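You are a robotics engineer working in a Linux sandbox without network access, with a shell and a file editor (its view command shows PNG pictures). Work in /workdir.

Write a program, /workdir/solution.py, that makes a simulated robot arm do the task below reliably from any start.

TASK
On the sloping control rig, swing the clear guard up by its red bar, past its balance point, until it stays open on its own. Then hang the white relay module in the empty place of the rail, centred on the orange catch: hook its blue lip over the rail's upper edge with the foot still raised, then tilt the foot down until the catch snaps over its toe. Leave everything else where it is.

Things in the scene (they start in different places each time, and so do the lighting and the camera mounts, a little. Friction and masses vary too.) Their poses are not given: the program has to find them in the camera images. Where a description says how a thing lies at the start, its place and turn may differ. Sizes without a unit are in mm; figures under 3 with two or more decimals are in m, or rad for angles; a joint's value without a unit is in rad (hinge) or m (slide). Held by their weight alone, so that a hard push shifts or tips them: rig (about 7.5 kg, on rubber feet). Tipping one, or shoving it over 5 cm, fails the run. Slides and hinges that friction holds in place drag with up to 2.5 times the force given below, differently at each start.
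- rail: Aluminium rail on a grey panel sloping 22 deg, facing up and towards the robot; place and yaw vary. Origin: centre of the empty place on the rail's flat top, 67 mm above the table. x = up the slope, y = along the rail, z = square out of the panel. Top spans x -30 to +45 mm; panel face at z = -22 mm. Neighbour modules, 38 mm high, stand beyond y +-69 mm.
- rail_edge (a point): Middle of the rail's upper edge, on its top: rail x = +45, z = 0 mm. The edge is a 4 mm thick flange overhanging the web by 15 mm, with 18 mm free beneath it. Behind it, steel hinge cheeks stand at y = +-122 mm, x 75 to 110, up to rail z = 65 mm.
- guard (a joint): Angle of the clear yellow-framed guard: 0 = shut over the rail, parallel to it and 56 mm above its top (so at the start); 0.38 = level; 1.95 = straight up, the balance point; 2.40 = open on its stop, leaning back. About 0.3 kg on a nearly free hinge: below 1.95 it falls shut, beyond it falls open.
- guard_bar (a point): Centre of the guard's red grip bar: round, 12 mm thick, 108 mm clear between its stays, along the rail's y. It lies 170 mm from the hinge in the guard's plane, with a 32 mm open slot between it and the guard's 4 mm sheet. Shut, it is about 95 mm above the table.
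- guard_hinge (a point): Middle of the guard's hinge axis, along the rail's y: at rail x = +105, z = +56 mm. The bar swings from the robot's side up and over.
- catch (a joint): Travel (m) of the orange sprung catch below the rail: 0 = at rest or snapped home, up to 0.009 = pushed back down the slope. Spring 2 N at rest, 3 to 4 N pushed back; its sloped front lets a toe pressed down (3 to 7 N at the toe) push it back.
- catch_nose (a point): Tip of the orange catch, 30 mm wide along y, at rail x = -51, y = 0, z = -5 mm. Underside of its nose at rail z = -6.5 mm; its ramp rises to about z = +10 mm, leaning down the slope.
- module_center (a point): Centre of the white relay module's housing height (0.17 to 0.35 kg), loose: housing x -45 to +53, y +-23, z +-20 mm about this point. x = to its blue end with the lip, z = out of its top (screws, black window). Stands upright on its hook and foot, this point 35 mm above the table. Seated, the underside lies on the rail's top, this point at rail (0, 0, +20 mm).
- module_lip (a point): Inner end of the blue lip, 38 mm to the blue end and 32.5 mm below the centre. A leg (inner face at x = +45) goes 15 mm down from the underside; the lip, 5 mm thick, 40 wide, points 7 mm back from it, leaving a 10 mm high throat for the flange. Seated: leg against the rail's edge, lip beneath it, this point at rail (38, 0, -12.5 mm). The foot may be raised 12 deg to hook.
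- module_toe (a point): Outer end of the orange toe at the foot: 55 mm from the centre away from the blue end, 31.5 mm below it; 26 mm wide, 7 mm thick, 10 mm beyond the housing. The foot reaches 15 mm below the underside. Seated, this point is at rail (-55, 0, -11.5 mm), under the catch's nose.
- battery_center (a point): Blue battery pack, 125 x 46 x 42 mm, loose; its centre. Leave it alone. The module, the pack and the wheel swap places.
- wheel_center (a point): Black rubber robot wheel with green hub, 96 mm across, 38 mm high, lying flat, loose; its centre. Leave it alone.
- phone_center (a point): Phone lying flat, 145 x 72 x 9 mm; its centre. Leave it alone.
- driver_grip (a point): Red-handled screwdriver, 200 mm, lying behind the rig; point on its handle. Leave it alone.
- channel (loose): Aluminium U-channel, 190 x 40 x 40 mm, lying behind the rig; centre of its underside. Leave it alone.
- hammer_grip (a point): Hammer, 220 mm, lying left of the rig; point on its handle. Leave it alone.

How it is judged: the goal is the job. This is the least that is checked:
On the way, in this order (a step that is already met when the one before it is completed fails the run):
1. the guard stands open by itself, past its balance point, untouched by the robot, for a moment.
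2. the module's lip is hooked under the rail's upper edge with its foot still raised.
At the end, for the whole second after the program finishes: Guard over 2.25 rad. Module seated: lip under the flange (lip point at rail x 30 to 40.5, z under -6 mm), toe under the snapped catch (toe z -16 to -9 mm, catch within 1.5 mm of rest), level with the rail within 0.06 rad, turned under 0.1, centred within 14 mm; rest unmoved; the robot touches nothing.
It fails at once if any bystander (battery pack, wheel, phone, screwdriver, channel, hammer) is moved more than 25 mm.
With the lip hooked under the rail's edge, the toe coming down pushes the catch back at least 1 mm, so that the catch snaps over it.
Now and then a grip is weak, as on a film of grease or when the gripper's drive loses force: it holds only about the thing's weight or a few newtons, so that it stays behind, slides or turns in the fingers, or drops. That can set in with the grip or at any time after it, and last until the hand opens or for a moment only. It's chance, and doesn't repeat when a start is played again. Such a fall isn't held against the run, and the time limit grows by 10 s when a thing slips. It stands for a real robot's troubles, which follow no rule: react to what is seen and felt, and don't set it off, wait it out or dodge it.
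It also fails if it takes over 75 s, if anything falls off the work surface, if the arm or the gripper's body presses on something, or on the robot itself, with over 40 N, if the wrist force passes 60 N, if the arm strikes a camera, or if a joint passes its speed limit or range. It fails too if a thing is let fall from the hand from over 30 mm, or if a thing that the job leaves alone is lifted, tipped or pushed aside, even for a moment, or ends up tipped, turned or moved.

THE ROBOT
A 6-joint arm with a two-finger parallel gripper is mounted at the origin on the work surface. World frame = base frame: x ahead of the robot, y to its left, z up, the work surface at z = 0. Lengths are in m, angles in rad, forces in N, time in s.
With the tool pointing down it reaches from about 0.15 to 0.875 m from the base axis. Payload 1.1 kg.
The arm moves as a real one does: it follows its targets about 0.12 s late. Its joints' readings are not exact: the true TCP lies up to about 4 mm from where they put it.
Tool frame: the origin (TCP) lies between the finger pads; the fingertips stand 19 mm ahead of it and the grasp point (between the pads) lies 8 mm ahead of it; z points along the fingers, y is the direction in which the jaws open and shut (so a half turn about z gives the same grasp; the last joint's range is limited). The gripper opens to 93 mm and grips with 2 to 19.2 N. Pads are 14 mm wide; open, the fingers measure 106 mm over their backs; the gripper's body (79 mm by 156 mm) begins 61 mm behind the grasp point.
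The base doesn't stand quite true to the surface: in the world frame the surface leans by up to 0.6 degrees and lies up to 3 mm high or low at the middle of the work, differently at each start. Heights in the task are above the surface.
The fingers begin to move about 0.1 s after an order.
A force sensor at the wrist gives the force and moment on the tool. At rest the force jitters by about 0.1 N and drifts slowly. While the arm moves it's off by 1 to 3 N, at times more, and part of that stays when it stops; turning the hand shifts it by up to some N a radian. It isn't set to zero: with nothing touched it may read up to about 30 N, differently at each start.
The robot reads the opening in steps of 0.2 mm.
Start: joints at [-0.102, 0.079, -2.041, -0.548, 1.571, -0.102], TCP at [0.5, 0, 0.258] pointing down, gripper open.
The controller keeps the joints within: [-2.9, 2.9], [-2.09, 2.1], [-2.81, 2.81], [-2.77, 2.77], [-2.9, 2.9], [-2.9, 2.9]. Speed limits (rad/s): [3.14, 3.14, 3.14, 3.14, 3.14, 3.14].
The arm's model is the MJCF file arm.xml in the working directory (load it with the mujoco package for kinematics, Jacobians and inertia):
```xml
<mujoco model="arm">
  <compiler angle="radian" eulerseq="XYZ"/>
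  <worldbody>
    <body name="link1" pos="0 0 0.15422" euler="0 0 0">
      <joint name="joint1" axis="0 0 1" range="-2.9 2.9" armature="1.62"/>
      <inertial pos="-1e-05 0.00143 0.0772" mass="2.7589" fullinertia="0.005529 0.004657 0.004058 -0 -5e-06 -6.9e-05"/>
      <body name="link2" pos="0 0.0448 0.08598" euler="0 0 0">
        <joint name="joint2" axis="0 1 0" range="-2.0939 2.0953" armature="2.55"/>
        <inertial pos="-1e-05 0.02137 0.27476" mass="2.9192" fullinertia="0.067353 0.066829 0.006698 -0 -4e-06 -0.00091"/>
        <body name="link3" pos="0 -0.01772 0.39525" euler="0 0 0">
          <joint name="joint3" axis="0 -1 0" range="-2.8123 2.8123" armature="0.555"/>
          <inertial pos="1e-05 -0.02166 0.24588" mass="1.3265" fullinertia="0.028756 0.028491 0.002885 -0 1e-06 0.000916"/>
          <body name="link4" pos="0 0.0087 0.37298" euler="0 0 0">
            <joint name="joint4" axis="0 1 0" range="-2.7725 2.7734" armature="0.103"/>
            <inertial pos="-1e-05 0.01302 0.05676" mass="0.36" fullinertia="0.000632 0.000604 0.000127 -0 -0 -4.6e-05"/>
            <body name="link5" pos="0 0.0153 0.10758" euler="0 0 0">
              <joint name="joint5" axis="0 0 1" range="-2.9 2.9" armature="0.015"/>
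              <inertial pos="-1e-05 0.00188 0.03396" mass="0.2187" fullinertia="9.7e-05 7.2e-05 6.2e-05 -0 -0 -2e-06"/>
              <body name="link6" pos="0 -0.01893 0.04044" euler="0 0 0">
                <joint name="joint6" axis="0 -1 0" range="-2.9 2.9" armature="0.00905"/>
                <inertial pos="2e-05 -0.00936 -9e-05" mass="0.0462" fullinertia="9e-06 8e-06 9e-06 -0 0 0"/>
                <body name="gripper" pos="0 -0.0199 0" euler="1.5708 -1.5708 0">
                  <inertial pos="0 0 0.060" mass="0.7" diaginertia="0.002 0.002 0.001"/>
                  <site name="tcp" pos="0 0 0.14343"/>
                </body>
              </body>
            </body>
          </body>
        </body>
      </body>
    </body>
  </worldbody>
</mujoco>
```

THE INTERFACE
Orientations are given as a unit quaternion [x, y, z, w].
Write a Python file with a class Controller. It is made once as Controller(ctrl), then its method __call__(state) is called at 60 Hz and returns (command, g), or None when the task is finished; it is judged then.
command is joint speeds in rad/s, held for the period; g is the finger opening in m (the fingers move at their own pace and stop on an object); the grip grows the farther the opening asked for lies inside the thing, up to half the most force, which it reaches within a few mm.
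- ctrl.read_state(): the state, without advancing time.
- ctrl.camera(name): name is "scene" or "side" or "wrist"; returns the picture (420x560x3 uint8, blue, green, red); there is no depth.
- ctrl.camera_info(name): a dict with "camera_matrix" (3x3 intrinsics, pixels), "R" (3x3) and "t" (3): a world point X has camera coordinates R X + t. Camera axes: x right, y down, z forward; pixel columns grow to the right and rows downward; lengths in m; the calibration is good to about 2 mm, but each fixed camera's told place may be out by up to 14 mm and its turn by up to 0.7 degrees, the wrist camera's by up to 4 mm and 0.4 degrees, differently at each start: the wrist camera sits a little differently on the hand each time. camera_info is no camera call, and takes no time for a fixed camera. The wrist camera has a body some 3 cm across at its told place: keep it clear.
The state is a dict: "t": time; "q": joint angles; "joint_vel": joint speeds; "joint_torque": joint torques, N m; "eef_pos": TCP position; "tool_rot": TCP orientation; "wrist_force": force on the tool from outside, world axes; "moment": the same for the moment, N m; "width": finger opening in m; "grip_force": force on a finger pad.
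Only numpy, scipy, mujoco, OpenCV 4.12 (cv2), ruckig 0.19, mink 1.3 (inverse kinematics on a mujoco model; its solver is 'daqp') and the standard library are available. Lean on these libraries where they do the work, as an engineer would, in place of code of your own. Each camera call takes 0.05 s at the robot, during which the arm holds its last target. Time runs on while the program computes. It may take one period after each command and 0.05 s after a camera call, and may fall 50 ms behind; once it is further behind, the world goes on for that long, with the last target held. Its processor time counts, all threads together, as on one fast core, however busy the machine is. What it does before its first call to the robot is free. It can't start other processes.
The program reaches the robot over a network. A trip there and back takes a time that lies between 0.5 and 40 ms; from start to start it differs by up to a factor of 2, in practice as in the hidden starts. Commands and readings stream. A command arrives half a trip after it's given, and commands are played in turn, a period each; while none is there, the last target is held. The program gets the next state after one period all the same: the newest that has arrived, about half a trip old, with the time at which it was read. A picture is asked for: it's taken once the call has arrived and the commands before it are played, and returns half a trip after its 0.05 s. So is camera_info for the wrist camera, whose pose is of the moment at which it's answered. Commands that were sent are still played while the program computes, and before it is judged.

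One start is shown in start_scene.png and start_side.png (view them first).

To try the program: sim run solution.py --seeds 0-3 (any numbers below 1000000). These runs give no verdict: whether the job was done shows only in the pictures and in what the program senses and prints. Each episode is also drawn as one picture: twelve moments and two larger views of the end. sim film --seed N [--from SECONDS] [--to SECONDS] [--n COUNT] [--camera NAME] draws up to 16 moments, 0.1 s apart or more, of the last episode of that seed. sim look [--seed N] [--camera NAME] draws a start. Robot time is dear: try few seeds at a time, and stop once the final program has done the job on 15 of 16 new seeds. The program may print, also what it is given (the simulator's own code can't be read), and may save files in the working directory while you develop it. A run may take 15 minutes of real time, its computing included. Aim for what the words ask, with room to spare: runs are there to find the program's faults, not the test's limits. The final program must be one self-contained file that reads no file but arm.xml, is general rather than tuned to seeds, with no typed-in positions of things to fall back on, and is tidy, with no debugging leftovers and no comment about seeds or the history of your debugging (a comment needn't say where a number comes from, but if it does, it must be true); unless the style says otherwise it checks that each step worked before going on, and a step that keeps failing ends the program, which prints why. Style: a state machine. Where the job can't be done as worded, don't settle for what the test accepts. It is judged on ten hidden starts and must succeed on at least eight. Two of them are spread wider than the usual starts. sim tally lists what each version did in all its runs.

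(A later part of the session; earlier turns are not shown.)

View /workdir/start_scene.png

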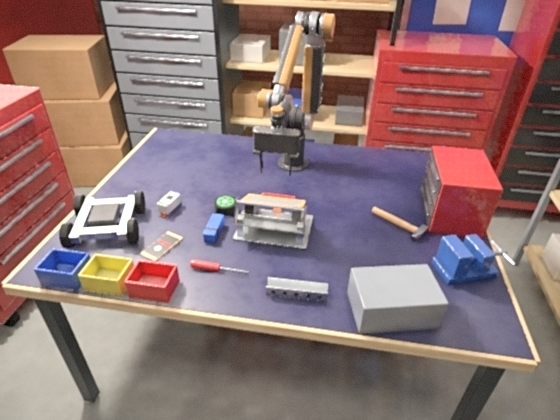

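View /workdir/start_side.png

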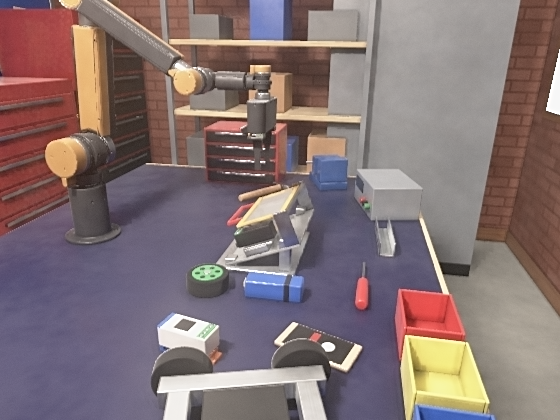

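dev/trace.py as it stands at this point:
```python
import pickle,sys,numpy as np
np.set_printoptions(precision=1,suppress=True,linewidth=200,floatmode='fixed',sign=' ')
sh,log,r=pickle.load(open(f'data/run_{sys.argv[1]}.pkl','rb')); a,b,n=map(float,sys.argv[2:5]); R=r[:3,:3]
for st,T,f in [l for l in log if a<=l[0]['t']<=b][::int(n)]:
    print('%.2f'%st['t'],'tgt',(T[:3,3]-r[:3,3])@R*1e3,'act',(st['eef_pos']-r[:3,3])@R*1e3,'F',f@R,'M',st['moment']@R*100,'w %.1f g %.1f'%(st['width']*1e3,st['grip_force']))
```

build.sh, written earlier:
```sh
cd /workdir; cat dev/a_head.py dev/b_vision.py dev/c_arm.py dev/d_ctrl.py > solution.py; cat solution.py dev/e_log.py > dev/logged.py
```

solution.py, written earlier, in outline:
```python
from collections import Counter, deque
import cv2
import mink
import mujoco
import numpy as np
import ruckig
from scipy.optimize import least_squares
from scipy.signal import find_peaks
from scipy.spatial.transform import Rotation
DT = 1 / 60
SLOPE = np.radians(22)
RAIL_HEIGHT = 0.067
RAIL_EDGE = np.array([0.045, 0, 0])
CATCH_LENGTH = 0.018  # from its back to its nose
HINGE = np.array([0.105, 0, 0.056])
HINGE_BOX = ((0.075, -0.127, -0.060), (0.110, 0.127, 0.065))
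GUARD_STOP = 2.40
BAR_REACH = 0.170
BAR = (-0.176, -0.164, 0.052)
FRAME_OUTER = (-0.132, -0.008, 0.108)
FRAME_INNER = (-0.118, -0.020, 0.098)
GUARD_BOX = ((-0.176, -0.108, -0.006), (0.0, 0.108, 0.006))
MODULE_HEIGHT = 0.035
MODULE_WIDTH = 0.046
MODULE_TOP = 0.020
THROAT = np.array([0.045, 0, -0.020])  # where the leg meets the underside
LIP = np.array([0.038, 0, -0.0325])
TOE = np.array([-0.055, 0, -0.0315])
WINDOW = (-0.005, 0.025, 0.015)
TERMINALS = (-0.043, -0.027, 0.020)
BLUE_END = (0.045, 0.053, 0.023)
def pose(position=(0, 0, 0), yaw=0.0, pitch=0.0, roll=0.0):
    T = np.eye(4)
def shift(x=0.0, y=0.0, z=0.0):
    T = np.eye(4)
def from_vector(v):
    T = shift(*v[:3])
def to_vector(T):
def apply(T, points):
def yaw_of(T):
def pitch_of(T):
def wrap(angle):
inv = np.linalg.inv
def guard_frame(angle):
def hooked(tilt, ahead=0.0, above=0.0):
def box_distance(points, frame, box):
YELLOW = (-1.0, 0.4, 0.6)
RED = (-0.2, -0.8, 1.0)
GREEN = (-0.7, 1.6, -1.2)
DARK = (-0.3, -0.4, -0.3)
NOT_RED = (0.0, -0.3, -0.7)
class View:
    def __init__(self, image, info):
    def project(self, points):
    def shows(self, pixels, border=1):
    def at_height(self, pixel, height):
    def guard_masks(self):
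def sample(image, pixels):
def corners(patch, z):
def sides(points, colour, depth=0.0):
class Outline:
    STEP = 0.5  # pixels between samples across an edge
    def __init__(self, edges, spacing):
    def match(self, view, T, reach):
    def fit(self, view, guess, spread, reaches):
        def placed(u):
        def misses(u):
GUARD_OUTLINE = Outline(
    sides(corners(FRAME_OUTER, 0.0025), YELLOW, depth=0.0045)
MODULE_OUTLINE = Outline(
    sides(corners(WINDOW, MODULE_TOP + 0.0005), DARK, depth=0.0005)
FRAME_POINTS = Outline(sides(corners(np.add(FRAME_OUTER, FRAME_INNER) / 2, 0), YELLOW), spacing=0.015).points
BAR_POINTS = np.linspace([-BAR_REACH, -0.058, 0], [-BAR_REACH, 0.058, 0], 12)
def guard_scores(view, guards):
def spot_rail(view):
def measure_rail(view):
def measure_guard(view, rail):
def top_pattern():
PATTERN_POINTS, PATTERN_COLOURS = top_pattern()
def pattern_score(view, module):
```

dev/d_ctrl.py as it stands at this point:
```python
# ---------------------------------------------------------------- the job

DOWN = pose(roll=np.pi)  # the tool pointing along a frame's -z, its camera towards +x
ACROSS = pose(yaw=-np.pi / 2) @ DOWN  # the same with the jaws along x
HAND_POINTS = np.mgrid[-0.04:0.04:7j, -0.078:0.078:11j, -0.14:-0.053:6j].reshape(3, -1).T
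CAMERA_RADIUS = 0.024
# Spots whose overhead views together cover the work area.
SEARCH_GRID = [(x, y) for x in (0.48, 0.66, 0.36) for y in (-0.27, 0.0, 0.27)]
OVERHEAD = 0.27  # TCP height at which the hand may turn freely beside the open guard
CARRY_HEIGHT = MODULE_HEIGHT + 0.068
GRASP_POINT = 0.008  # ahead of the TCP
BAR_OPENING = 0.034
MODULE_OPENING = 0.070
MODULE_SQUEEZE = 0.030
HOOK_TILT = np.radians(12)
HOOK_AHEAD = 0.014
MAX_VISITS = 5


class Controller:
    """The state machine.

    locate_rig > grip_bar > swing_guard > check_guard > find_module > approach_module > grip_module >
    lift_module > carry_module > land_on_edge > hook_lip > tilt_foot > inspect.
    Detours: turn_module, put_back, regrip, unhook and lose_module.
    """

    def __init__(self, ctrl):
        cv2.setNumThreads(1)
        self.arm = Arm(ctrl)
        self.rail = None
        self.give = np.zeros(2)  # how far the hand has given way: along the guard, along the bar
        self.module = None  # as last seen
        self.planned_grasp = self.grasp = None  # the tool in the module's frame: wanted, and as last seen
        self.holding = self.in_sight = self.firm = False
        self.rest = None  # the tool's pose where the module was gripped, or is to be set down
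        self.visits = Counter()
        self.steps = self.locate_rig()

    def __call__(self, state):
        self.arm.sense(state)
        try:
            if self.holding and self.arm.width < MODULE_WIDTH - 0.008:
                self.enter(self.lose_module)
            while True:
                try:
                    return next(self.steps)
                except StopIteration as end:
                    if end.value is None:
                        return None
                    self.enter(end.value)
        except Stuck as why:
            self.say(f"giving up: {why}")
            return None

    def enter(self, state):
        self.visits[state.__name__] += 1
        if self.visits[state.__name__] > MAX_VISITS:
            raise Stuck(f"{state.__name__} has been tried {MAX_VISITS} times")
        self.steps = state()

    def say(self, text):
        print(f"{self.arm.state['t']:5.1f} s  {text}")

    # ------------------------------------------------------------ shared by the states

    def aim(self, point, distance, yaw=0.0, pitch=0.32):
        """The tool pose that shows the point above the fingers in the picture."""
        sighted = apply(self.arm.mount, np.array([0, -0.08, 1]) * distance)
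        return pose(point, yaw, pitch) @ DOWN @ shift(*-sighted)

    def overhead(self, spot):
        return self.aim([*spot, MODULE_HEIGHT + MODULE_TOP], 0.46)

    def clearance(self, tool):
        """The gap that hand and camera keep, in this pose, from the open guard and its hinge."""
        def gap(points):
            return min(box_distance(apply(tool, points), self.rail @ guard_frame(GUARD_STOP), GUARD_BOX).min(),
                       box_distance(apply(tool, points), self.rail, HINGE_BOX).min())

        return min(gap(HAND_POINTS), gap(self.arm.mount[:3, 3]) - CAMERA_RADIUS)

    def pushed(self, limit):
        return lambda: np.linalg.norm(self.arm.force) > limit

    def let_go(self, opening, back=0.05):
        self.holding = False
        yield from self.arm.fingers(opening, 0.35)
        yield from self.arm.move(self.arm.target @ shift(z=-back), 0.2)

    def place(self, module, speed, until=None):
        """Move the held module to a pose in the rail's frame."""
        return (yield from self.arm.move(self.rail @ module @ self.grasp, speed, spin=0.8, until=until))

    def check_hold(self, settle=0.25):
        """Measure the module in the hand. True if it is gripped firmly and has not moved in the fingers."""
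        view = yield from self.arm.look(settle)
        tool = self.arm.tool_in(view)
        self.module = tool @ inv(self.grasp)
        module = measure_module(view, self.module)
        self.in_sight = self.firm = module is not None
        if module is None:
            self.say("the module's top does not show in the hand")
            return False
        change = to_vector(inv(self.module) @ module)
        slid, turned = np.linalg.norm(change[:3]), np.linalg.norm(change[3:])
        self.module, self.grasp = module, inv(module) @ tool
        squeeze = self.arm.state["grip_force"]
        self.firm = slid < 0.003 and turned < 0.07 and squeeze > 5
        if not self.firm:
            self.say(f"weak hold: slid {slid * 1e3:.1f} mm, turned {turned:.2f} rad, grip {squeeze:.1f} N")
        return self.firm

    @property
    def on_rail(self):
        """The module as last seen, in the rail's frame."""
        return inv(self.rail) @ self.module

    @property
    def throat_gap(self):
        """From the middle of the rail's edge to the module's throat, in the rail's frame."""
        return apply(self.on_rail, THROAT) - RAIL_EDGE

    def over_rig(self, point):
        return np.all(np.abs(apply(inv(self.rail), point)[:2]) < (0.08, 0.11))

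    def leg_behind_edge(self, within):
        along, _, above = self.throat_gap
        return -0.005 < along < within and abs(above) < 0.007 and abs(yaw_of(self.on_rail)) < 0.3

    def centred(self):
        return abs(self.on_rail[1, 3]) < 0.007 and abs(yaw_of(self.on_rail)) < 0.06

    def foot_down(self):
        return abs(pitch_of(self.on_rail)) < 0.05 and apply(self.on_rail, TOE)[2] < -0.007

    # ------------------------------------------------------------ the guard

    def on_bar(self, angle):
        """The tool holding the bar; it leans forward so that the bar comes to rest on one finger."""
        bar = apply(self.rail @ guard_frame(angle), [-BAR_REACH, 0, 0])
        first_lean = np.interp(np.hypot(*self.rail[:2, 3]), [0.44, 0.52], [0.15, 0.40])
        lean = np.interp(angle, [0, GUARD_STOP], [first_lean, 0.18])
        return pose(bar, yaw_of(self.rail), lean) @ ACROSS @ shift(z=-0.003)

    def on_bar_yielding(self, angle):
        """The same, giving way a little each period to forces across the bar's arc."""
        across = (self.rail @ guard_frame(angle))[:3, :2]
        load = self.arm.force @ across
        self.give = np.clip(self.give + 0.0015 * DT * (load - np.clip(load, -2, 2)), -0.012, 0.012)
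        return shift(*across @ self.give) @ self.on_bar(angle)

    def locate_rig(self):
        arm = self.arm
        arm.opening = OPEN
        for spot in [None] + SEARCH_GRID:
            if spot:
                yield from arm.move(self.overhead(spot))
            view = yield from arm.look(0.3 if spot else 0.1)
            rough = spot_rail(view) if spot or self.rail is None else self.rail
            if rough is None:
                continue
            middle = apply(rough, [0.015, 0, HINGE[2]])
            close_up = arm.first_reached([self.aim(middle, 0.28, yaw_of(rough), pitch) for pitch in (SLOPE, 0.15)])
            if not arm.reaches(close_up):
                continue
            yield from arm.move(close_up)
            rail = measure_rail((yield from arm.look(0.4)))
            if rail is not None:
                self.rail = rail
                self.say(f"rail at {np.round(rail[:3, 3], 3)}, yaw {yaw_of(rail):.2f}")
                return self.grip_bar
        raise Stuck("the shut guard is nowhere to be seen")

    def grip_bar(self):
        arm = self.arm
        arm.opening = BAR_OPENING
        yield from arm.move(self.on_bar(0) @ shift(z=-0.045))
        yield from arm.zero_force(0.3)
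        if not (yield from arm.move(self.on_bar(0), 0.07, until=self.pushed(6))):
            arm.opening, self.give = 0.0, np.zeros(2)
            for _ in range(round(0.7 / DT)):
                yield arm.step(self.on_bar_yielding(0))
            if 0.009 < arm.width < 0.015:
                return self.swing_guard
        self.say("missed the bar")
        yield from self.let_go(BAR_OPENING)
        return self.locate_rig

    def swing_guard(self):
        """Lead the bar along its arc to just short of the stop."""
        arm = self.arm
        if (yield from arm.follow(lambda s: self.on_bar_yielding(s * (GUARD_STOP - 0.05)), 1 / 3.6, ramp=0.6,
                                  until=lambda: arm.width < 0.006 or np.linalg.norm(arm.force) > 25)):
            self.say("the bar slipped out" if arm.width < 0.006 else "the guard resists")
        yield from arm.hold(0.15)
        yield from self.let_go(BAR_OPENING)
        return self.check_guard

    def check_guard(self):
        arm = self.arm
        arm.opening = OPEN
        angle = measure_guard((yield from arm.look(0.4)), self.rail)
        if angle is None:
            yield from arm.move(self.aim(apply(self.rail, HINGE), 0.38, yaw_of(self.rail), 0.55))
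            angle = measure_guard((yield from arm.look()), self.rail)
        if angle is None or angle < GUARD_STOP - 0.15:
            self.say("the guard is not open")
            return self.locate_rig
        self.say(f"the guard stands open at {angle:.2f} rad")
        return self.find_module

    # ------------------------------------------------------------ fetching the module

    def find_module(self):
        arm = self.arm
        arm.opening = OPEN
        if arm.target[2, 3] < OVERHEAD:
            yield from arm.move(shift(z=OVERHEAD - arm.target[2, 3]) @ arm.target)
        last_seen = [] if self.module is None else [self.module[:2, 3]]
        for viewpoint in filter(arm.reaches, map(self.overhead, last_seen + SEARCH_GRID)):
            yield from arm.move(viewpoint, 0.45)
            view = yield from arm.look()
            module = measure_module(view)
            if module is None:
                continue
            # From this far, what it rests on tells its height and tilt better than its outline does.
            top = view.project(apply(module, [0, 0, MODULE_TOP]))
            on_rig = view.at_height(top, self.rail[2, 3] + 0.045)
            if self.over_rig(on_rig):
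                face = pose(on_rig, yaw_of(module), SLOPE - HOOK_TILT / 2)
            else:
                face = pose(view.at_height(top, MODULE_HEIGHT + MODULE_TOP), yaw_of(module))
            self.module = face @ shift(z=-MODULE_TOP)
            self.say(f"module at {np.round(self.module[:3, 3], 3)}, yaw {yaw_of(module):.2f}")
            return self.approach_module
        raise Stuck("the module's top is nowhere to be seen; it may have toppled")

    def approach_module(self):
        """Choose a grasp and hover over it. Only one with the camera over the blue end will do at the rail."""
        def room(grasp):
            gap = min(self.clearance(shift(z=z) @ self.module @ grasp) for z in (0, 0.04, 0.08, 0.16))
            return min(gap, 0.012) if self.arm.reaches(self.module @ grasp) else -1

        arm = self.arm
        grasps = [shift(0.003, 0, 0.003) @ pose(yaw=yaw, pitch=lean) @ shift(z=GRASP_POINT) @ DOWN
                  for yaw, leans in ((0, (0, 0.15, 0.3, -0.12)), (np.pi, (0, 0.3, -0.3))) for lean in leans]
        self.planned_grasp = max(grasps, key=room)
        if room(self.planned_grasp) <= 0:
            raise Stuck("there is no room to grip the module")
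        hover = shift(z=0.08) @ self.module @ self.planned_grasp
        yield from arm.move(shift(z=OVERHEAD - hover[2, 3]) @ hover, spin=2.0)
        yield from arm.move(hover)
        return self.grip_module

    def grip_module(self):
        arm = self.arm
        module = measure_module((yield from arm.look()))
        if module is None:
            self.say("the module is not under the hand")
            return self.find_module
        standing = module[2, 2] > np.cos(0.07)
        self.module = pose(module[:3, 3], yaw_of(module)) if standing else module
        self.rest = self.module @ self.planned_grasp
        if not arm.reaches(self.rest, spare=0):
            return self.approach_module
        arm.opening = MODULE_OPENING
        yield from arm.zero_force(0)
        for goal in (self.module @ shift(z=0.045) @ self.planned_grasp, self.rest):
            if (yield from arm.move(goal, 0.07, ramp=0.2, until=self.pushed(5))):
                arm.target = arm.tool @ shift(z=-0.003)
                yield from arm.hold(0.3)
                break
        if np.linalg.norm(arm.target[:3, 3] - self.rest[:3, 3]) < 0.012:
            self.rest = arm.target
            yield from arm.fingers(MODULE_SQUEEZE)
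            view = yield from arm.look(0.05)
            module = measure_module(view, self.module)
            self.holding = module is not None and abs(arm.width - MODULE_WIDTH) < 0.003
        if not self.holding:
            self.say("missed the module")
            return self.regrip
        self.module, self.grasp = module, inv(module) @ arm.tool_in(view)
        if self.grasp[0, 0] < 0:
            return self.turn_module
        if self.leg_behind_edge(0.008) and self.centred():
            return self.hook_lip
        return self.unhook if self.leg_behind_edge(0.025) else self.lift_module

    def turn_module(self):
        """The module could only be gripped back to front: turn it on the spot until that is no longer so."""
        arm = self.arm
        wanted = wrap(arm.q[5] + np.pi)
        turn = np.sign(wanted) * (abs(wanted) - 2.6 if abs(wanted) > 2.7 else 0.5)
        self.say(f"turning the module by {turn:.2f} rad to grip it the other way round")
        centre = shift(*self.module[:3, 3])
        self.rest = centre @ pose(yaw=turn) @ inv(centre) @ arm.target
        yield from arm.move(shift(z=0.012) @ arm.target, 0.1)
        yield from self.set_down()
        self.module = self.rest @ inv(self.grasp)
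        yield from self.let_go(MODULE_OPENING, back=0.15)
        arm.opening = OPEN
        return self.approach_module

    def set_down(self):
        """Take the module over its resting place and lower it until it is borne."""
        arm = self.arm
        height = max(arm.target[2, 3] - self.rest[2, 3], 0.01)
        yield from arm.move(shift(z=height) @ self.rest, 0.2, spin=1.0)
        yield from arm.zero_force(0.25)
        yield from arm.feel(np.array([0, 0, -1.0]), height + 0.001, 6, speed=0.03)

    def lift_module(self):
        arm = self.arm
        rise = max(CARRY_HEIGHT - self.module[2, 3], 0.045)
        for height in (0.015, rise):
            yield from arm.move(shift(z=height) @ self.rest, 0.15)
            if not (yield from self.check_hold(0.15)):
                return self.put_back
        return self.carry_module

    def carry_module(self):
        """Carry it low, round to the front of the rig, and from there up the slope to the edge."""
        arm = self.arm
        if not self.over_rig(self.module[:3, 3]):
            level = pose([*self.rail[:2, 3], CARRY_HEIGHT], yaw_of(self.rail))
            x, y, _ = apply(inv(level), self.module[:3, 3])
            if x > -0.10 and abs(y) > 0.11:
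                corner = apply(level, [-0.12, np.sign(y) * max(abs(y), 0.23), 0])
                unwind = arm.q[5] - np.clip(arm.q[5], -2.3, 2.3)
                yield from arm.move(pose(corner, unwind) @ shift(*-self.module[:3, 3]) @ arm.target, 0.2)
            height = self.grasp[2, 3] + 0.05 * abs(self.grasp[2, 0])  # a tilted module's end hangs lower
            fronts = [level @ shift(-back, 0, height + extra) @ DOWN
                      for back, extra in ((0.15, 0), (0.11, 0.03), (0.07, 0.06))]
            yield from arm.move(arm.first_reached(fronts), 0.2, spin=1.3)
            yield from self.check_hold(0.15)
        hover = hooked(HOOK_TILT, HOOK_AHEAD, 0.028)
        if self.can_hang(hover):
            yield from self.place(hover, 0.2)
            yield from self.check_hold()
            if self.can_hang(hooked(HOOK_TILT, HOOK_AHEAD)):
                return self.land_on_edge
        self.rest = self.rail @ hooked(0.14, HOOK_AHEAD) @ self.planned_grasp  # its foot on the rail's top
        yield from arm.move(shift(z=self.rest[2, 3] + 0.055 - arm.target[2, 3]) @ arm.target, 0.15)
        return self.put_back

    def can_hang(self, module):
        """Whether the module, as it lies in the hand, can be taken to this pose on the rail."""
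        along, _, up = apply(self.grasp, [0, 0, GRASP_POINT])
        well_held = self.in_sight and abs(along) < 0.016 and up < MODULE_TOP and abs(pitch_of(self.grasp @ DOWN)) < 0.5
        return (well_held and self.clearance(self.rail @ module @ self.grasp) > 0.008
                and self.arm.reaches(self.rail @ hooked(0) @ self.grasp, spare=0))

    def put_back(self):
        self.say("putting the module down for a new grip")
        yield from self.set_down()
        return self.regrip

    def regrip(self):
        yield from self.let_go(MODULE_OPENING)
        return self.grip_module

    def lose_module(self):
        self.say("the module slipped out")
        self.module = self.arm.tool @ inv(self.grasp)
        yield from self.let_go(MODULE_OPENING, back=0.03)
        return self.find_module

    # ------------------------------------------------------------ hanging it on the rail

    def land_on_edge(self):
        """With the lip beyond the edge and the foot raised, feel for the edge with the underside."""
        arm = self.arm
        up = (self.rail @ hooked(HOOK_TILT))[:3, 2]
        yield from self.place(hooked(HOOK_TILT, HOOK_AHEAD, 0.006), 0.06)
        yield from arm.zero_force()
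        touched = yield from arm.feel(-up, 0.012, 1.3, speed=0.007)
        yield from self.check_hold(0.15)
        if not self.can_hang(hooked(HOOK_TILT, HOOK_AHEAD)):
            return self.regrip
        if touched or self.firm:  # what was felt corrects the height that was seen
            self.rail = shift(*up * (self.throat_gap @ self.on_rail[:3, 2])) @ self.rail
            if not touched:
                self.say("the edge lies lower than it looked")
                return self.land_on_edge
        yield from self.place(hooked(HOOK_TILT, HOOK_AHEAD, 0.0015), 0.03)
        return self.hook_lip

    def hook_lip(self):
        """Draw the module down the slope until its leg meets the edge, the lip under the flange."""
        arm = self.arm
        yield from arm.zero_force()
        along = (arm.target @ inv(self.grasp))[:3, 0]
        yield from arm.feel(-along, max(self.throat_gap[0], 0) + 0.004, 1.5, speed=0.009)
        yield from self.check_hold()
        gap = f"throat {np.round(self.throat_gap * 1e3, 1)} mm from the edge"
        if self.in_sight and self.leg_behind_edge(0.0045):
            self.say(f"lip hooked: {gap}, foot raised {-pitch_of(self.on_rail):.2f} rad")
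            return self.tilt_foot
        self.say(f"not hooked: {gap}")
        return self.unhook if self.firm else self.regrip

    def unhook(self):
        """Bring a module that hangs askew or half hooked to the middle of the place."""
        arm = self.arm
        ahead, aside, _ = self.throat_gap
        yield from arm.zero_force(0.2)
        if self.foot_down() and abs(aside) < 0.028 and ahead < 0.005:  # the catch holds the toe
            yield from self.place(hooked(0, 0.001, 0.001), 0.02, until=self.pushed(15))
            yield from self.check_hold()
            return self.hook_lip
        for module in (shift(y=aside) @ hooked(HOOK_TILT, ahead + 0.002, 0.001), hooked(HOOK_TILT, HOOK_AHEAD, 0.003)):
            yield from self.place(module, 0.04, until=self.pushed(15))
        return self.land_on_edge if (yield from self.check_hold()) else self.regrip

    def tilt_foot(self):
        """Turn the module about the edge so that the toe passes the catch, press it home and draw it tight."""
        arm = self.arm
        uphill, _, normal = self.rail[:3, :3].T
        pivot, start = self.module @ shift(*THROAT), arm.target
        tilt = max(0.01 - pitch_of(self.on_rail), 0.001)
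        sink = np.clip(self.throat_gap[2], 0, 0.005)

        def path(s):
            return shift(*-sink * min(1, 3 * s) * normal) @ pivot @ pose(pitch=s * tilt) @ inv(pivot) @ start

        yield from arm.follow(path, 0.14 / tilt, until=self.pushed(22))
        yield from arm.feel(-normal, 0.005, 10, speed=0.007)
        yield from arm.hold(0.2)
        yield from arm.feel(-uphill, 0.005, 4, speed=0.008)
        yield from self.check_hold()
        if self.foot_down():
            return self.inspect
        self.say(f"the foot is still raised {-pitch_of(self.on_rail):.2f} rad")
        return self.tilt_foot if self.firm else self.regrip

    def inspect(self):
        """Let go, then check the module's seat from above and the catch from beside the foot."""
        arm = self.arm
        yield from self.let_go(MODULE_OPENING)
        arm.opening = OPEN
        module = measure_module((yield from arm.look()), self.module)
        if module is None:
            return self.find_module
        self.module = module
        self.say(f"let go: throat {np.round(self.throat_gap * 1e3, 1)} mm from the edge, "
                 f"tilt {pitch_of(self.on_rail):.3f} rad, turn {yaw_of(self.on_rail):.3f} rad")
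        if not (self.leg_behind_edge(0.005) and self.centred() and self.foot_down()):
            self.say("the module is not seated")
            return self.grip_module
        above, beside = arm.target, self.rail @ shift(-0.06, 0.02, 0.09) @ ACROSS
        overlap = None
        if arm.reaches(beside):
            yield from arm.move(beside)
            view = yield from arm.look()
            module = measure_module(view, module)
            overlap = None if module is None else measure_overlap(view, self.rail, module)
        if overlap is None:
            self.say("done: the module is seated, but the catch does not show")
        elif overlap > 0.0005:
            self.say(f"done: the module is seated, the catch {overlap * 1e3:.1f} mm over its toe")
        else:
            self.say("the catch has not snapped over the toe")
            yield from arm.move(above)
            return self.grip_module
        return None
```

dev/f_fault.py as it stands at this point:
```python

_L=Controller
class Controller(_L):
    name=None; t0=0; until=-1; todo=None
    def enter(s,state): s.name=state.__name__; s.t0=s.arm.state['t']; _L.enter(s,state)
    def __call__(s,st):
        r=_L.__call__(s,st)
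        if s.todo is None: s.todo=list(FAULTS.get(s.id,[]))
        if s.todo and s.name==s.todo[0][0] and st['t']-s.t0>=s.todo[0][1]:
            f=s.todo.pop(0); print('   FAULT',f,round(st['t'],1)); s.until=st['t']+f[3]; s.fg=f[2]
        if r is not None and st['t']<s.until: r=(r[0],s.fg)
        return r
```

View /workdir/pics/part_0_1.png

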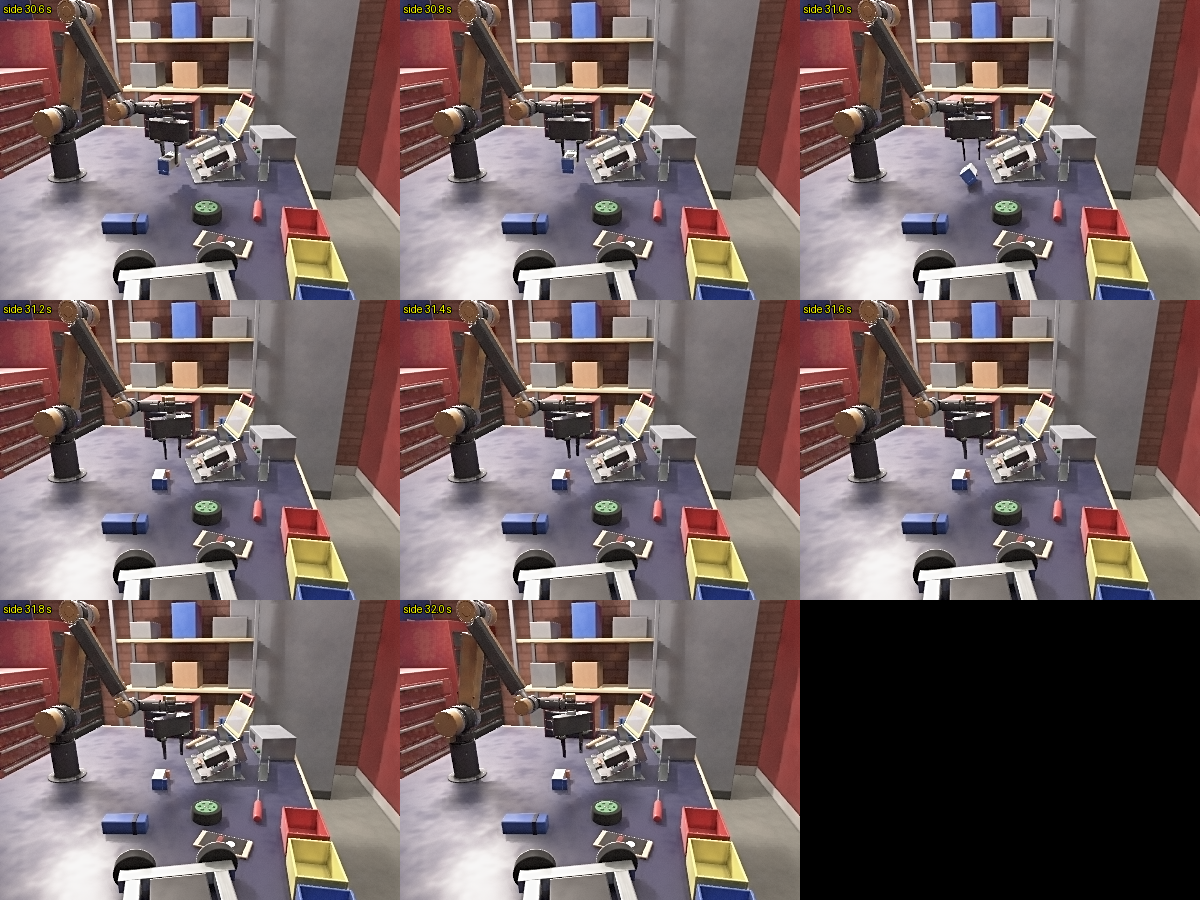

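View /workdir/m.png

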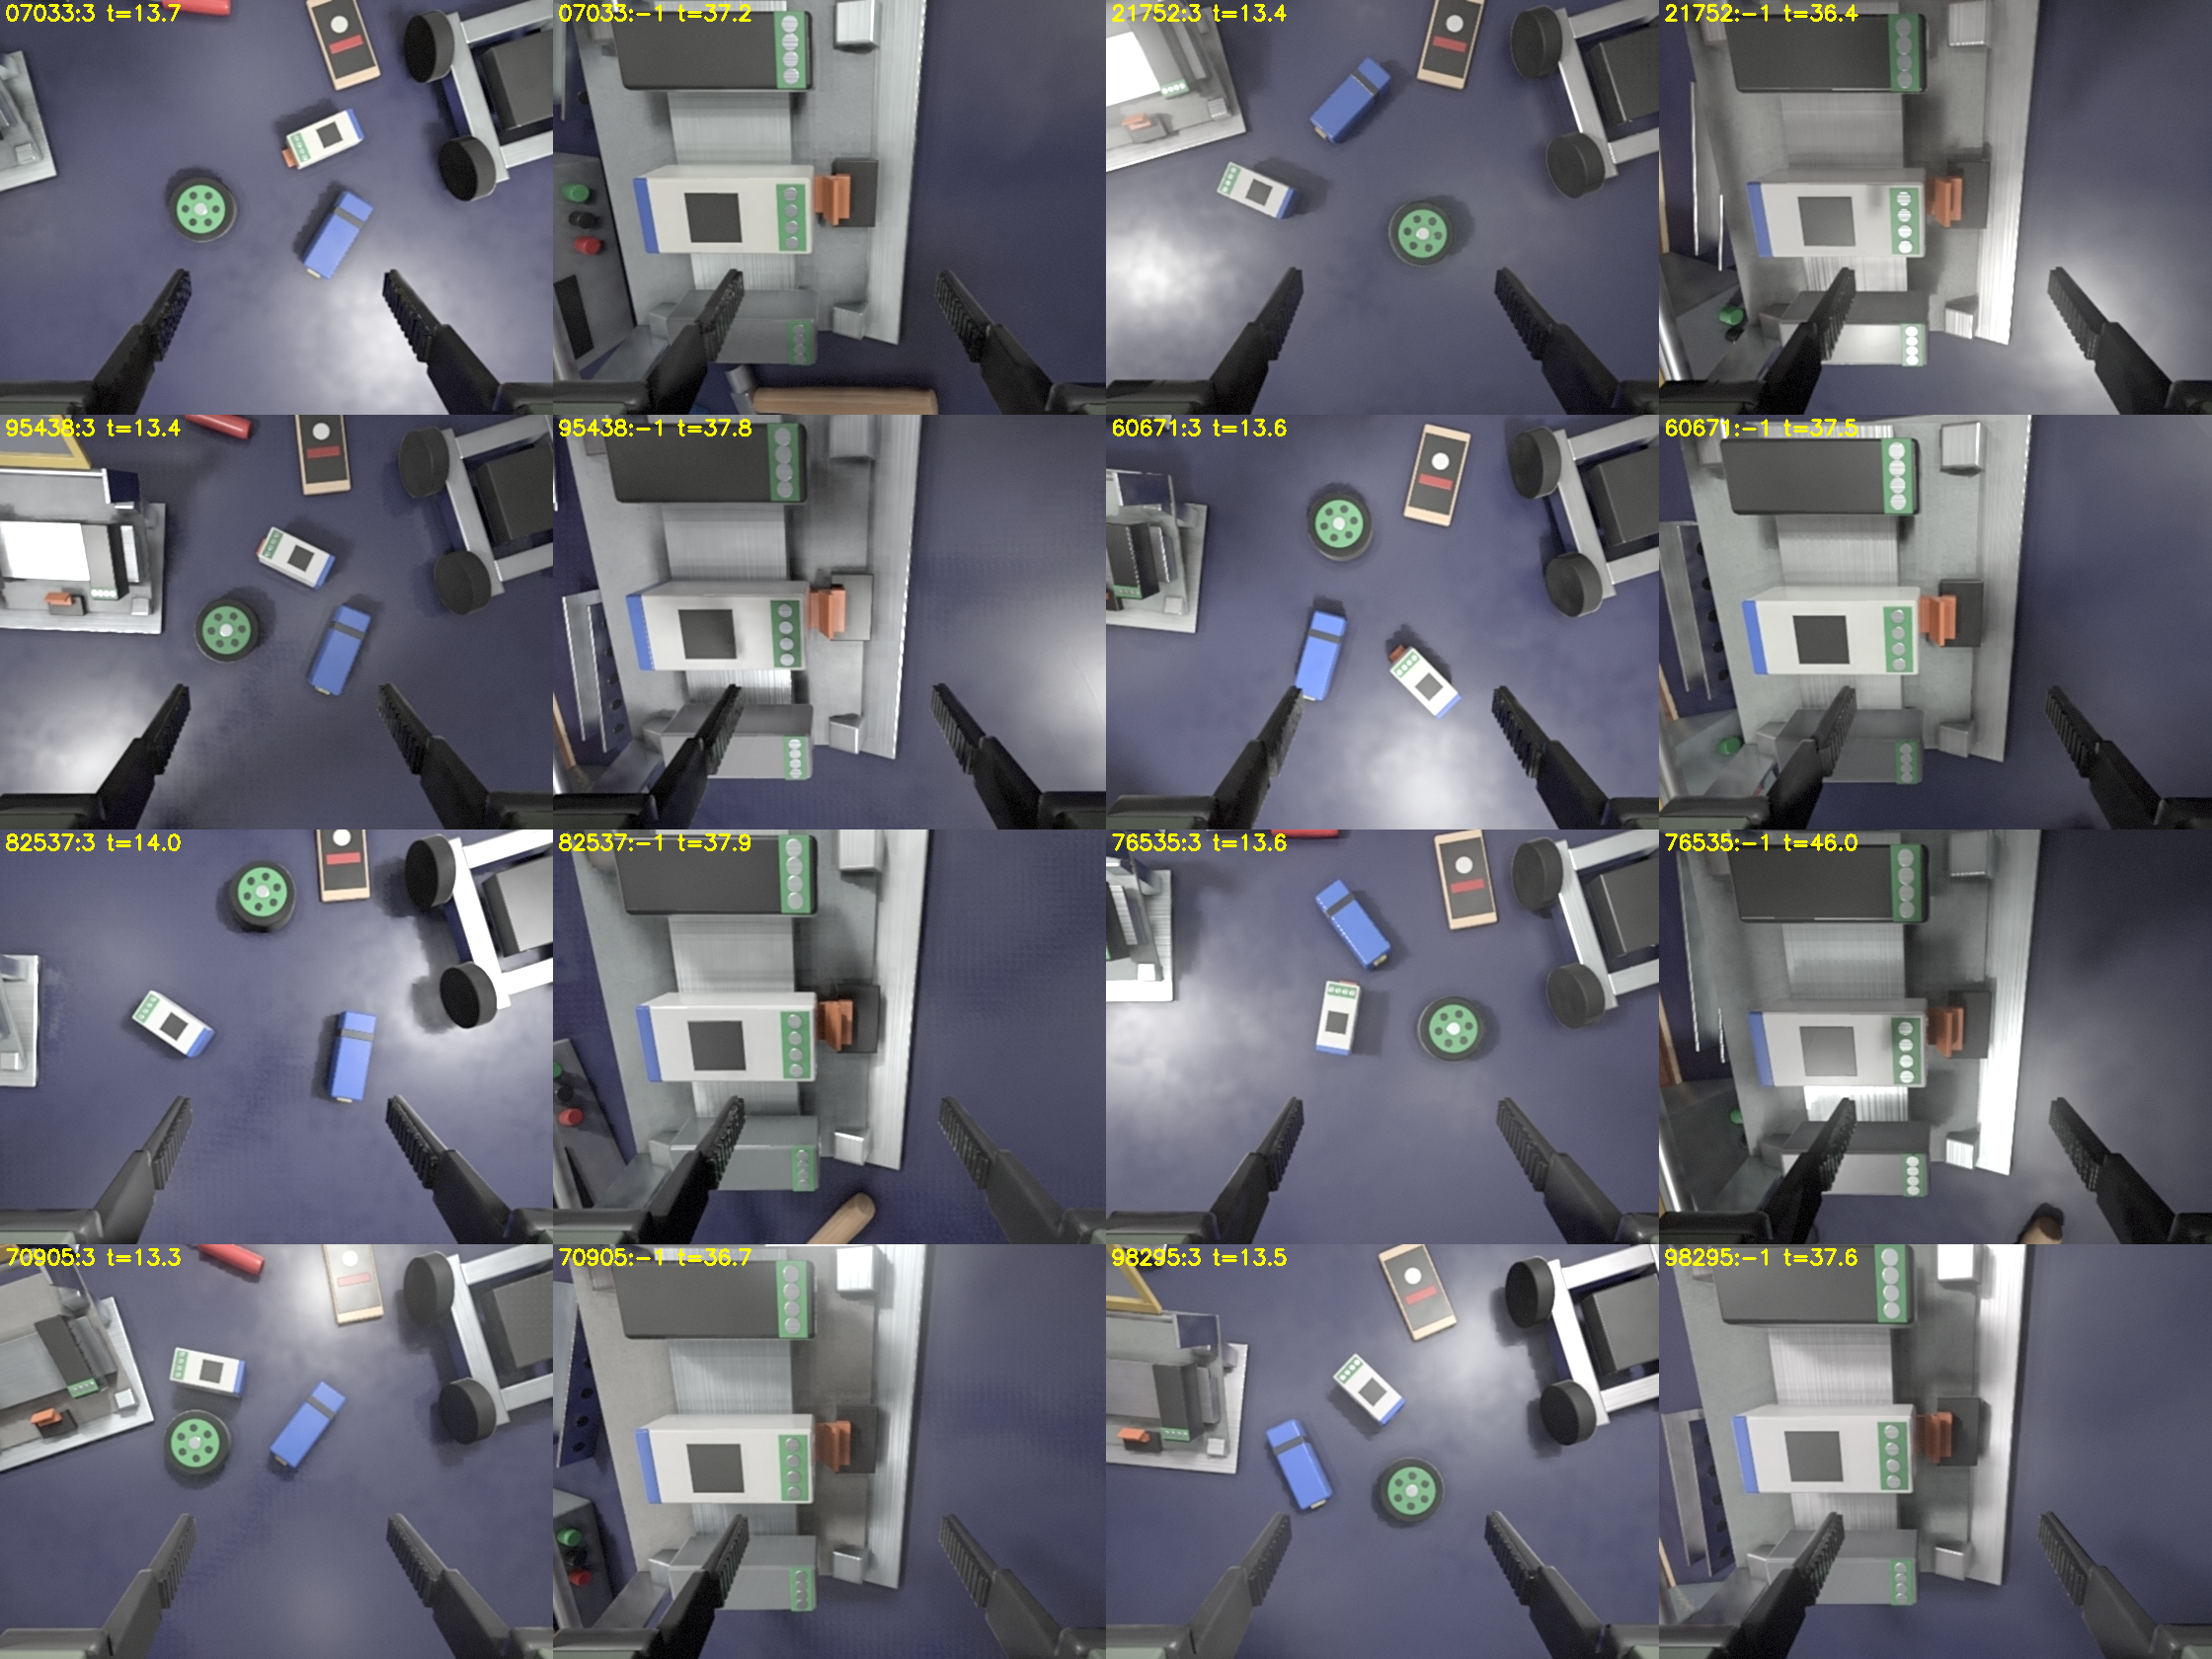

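```bash
cd /workdir; python - <<'E'
exec(open('dev/ed.py').read())
e=Ed('d_ctrl.py')
e.rep("MODULE_OPENING = 0.070","MODULE_OPENING = 0.063")
e.rep("(abs(wanted) - 2.6 if abs(wanted) > 2.7 else 0.5)","(abs(wanted) - 2.66 if abs(wanted) > 2.72 else 0.45)")
e.rep("angle < GUARD_STOP - 0.15","angle < GUARD_STOP - 0.2")
e.rep("self.leg_behind_edge(0.0045)","self.leg_behind_edge(0.005)")
e=Ed('f_fault.py')
e.rep("        if r is not None and st['t']<s.until: r=(r[0],s.fg)","        if r is not None and r[1]>.032: s.until=-1\n        if r is not None and st['t']<s.until: r=(r[0],s.fg)")
E
sh dev/build.sh
cat > dev/t9.py <<'E'
import sys; sys.path.insert(0,'.'); sys.dont_write_bytecode=True
from solution import *
c=Controller(None); a=c.arm; a.start_q=np.array([-0.102, 0.079, -2.041, -0.548, 1.571, -0.102])
a.mount=np.eye(4); a.mount[:3,3]=[.0834,-.007,-.1242]; a.mount[:3,:3]=[[0,-.949,-.3151],[1,0,0],[0,-.3151,.949]]
g=shift(.003,0,.011)@DOWN; gl=shift(.003,0,.003)@pose(pitch=.3)@shift(z=.008)@DOWN
for x in (.42,.45,.48,.55,.68,.72):
  for y in (-.05,.1,.28):
    for yaw in (-.4,.15,.65):
        c.rail=r=pose((x,y,.067),yaw,SLOPE); level=pose([x,y,CARRY_HEIGHT],yaw)
        P=dict(close=a.first_reached([c.aim(apply(r,[.015,0,.056]),.28,yaw,p) for p in (SLOPE,.15)]),pre=c.on_bar(0)@shift(z=-.045),bar=c.on_bar(0),mid=c.on_bar(.45),end=c.on_bar(2.35)@shift(z=-.05),
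          front=a.first_reached([level@shift(-b,0,.011+e)@DOWN for b,e in ((.15,0),(.11,.03),(.07,.06))]),hov=r@hooked(HOOK_TILT,.014,.028)@g,seat=r@hooked(0)@g,seatl=r@hooked(0)@gl,up=r@hooked(0)@g@shift(z=-.05),upl=r@hooked(0)@gl@shift(z=-.05),beside=r@shift(-.06,.02,.09)@ACROSS)
        bad=[k for k,T in P.items() if (not a.reaches(T) if k in('close','beside') else a.joints_for(T) is None)]
        if bad: print(x,y,yaw,bad)
print([a.reaches(c.overhead(s)) for s in SEARCH_GRID])
E
python dev/t9.py
(cat dev/logged.py dev/f_fault.py; echo "FAULTS={'95257':[('lift_module',0,.0459,9),('tilt_foot',0,.0456,9)],'89290':[('swing_guard',1.3,.0115,9),('carry_module',1.2,.0458,.5)],'27526':[('land_on_edge',0,.0459,.5)],'21752':[('carry_module',3.0,.0458,.6)]}") > dev/faulty.py; sim run dev/faulty.py --seeds 0,1,2,9 | grep -v drawn
```

```text
0.42 -0.05 -0.4 ['beside']
0.42 -0.05 0.15 ['beside']
0.42 -0.05 0.65 ['beside']
0.42 0.1 0.15 ['beside']
0.42 0.1 0.65 ['beside']
0.45 -0.05 -0.4 ['beside']
0.45 -0.05 0.15 ['beside']
0.45 0.1 0.15 ['beside']
0.45 0.1 0.65 ['beside']
0.48 -0.05 0.15 ['beside']
0.72 0.28 0.15 ['end']
0.72 0.28 0.65 ['end']
[np.True_, np.True_, np.True_, np.True_, np.True_, np.True_, np.True_, np.True_, np.True_]
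seed 0: ran (44.3 s, 0.08 s of it while the program computed)
  peaks (forces smoothed over 0.04 s; joint_speed as a share of its limit): {'wrist_N': 10.91, 'joint_speed': 0.56}
  printed:
    id 95257
      1.5 s  rail at [0.584 0.022 0.074], yaw -0.10
     11.2 s  the guard stands open at 2.40 rad
     13.5 s  module at [ 0.575 -0.309  0.035], yaw 1.53
       FAULT ('lift_module', 0, 0.0459, 9) 18.3
     19.0 s  weak hold: slid 0.0 mm, turned 0.00 rad, grip 3.6 N
     19.0 s  putting the module down for a new grip
     36.3 s  lip hooked: throat [2.7 0.1 2.4] mm from the edge, foot raised 0.21 rad
       FAULT ('tilt_foot', 0, 0.0456, 9) 36.3
     41.1 s  let go: throat [ 0.7  0.6 -1. ] mm from the edge, tilt 0.020 rad, turn -0.001 rad
     42.9 s  done: the module is seated, the catch 2.5 mm over its toe
seed 1: ran (38.81 s, 0.1 s of it while the program computed)
  peaks (forces smoothed over 0.04 s; joint_speed as a share of its limit): {'wrist_N': 10.22, 'joint_speed': 0.66}
  printed:
    id 89290
      1.5 s  rail at [0.579 0.156 0.071], yaw 0.36
       FAULT ('swing_guard', 1.3, 0.0115, 9) 6.4
     11.2 s  the guard stands open at 2.44 rad
     13.4 s  module at [ 0.445 -0.08   0.035], yaw -2.78
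       FAULT ('carry_module', 1.2, 0.0458, 0.5) 22.0
     31.1 s  lip hooked: throat [ 2.5 -0.1  2.9] mm from the edge, foot raised 0.20 rad
     35.6 s  let go: throat [ 0.7  0.  -0.4] mm from the edge, tilt 0.015 rad, turn 0.002 rad
     37.4 s  done: the module is seated, the catch 2.2 mm over its toe
seed 2: ran (38.88 s, 0.12 s of it while the program computed)
  peaks (forces smoothed over 0.04 s; joint_speed as a share of its limit): {'wrist_N': 12.72, 'joint_speed': 0.55}
  printed:
    id 27526
      1.5 s  rail at [0.536 0.075 0.068], yaw -0.07
     11.2 s  the guard stands open at 2.40 rad
     13.5 s  module at [ 0.63  -0.154  0.035], yaw 0.52
       FAULT ('land_on_edge', 0, 0.0459, 0.5) 25.2
     30.8 s  lip hooked: throat [ 2.4 -0.3  2. ] mm from the edge, foot raised 0.21 rad
     35.6 s  let go: throat [ 0.9 -0.3 -2. ] mm from the edge, tilt 0.015 rad, turn -0.003 rad
     37.5 s  done: the module is seated, the catch 2.1 mm over its toe
seed 9: ran (38.58 s, 0.2 s of it while the program computed)
  peaks (forces smoothed over 0.04 s; joint_speed as a share of its limit): {'wrist_N': 7.1, 'joint_speed': 0.66}
  printed:
    id 21752
      1.5 s  rail at [0.622 0.091 0.071], yaw 0.28
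     11.3 s  the guard stands open at 2.36 rad
     13.5 s  module at [ 0.47  -0.093  0.035], yaw -1.99
       FAULT ('carry_module', 3.0, 0.0458, 0.6) 23.4
     30.3 s  weak hold: slid 1.7 mm, turned 0.08 rad, grip 9.6 N
     30.3 s  lip hooked: throat [ 1.7 -0.   4.7] mm from the edge, foot raised 0.12 rad
     33.9 s  weak hold: slid 5.7 mm, turned 0.01 rad, grip 9.6 N
     35.4 s  let go: throat [-0.2 -0.1 -0.6] mm from the edge, tilt 0.011 rad, turn -0.001 rad
     37.2 s  done: the module is seated, the catch 2.1 mm over its toe
4 run
```

```bash
cd /workdir; python dev/trace.py 95257 37 37.3 10;  python dev/trace.py 89290 22.3 22.6 10; python - <<'E'
exec(open('dev/ed.py').read())
e=Ed('d_ctrl.py')
e.between("        first_lean = ","        return pose(bar",'''        distance = np.hypot(*self.rail[:2, 3])  # the elbow limits the lean nearby, the reach calls for it far off
        lean = np.interp(angle, [0, GUARD_STOP], [np.interp(distance, [0.44, 0.52], [0.15, 0.40]),
                                                  np.interp(distance, [0.68, 0.80], [0.18, 0.50])])
''')
E
sh dev/build.sh; python dev/t9.py | tail -3
(cat dev/logged.py dev/f_fault.py; echo "FAULTS={'95257':[('lift_module',0,.0467,9),('tilt_foot',0,.0467,9)],'89290':[('carry_module',1.2,.0467,.5)],'27526':[('land_on_edge',0,.0467,.5)],'21752':[('carry_module',3.0,.0467,.6)]}") > dev/faulty.py; sim run dev/faulty.py --seeds 0,1,2,9 | grep -v drawn
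```

```text
37.00 tgt [  9.5   2.1  35.8] act [ 11.1   2.2  37.6] F [ 0.2  0.2  0.0] M [ 9.8 19.5 -0.6] w 46.0 g 9.6
37.17 tgt [  8.6   2.1  34.6] act [ 11.0   2.1  36.4] F [ 1.1 -0.1  1.3] M [ 9.8  7.8 -0.3] w 46.0 g 9.6
22.31 tgt [-146.6  -79.6  106.1] act [-148.4  -90.0  107.5] F [-0.6 -2.2 -2.7] M [ 0.5  1.6 -1.5] w 46.0 g 6.9
22.48 tgt [-142.9  -67.2  104.7] act [-144.6  -77.6  106.1] F [-0.3 -2.6 -2.5] M [ 0.8  1.6 -1.8] w 46.0 g 6.9
0.45 0.1 0.65 ['beside']
0.48 -0.05 0.15 ['beside']
[np.True_, np.True_, np.True_, np.True_, np.True_, np.True_, np.True_, np.True_, np.True_]
seed 0: ran (45.41 s, 0.09 s of it while the program computed)
  peaks (forces smoothed over 0.04 s; joint_speed as a share of its limit): {'wrist_N': 10.91, 'joint_speed': 0.56}
  printed:
    id 95257
      1.5 s  rail at [0.584 0.022 0.074], yaw -0.10
     11.2 s  the guard stands open at 2.40 rad
     13.5 s  module at [ 0.575 -0.309  0.035], yaw 1.53
       FAULT ('lift_module', 0, 0.0467, 9) 18.3
     19.0 s  weak hold: slid 15.3 mm, turned 0.00 rad, grip 0.0 N
     19.0 s  putting the module down for a new grip
     36.8 s  weak hold: slid 2.4 mm, turned 0.09 rad, grip 9.6 N
     36.8 s  lip hooked: throat [2.1 0.1 4.9] mm from the edge, foot raised 0.12 rad
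       FAULT ('tilt_foot', 0, 0.0467, 9) 36.8
     40.7 s  weak hold: slid 7.0 mm, turned 0.01 rad, grip 0.0 N
     42.2 s  let go: throat [ 0.3  0.4 -1.2] mm from the edge, tilt 0.010 rad, turn -0.002 rad
     44.0 s  done: the module is seated, the catch 2.6 mm over its toe
seed 1: ran (49.11 s, 0.1 s of it while the program computed)
  peaks (forces smoothed over 0.04 s; joint_speed as a share of its limit): {'wrist_N': 9.4, 'joint_speed': 0.66}
  printed:
    id 89290
      1.5 s  rail at [0.579 0.156 0.071], yaw 0.36
     11.2 s  the guard stands open at 2.44 rad
     13.4 s  module at [ 0.445 -0.08   0.035], yaw -2.78
       FAULT ('carry_module', 1.2, 0.0467, 0.5) 22.0
     22.6 s  the module slipped out
     25.7 s  module at [0.445 0.029 0.035], yaw -1.41
     41.4 s  lip hooked: throat [2.4 0.2 2.7] mm from the edge, foot raised 0.20 rad
     45.9 s  let go: throat [ 0.6 -0.  -0.5] mm from the edge, tilt 0.014 rad, turn -0.001 rad
     47.7 s  done: the module is seated, the catch 2.1 mm over its toe
seed 2: ran (37.73 s, 0.12 s of it while the program computed)
  peaks (forces smoothed over 0.04 s; joint_speed as a share of its limit): {'wrist_N': 20.51, 'joint_speed': 0.55}
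  printed:
    id 27526
      1.5 s  rail at [0.536 0.075 0.068], yaw -0.07
     11.2 s  the guard stands open at 2.40 rad
     13.5 s  module at [ 0.63  -0.154  0.035], yaw 0.52
       FAULT ('land_on_edge', 0, 0.0467, 0.5) 25.2
     26.9 s  weak hold: slid 29.5 mm, turned 0.21 rad, grip 9.6 N
     31.5 s  lip hooked: throat [ 1.4 -1.4 -1.3] mm from the edge, foot raised -0.03 rad
     34.4 s  let go: throat [ 0.9 -1.2 -3.4] mm from the edge, tilt 0.014 rad, turn 0.000 rad
     36.3 s  done: the module is seated, the catch 2.0 mm over its toe
seed 9: ran (48.76 s, 0.17 s of it while the program computed)
  peaks (forces smoothed over 0.04 s; joint_speed as a share of its limit): {'wrist_N': 10.95, 'joint_speed': 0.66}
  printed:
    id 21752
      1.5 s  rail at [0.622 0.091 0.071], yaw 0.28
     11.2 s  the guard stands open at 2.38 rad
     13.4 s  module at [ 0.47  -0.093  0.035], yaw -1.99
       FAULT ('carry_module', 3.0, 0.0467, 0.6) 23.4
     24.2 s  the module slipped out
     27.0 s  module at [0.534 0.067 0.096], yaw 0.28
     40.9 s  lip hooked: throat [ 1.9 -0.1  2.2] mm from the edge, foot raised 0.21 rad
     45.5 s  let go: throat [ 0.3 -0.2 -0.1] mm from the edge, tilt 0.022 rad, turn 0.002 rad
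     47.4 s  done: the module is seated, the catch 2.1 mm over its toe
4 run
```

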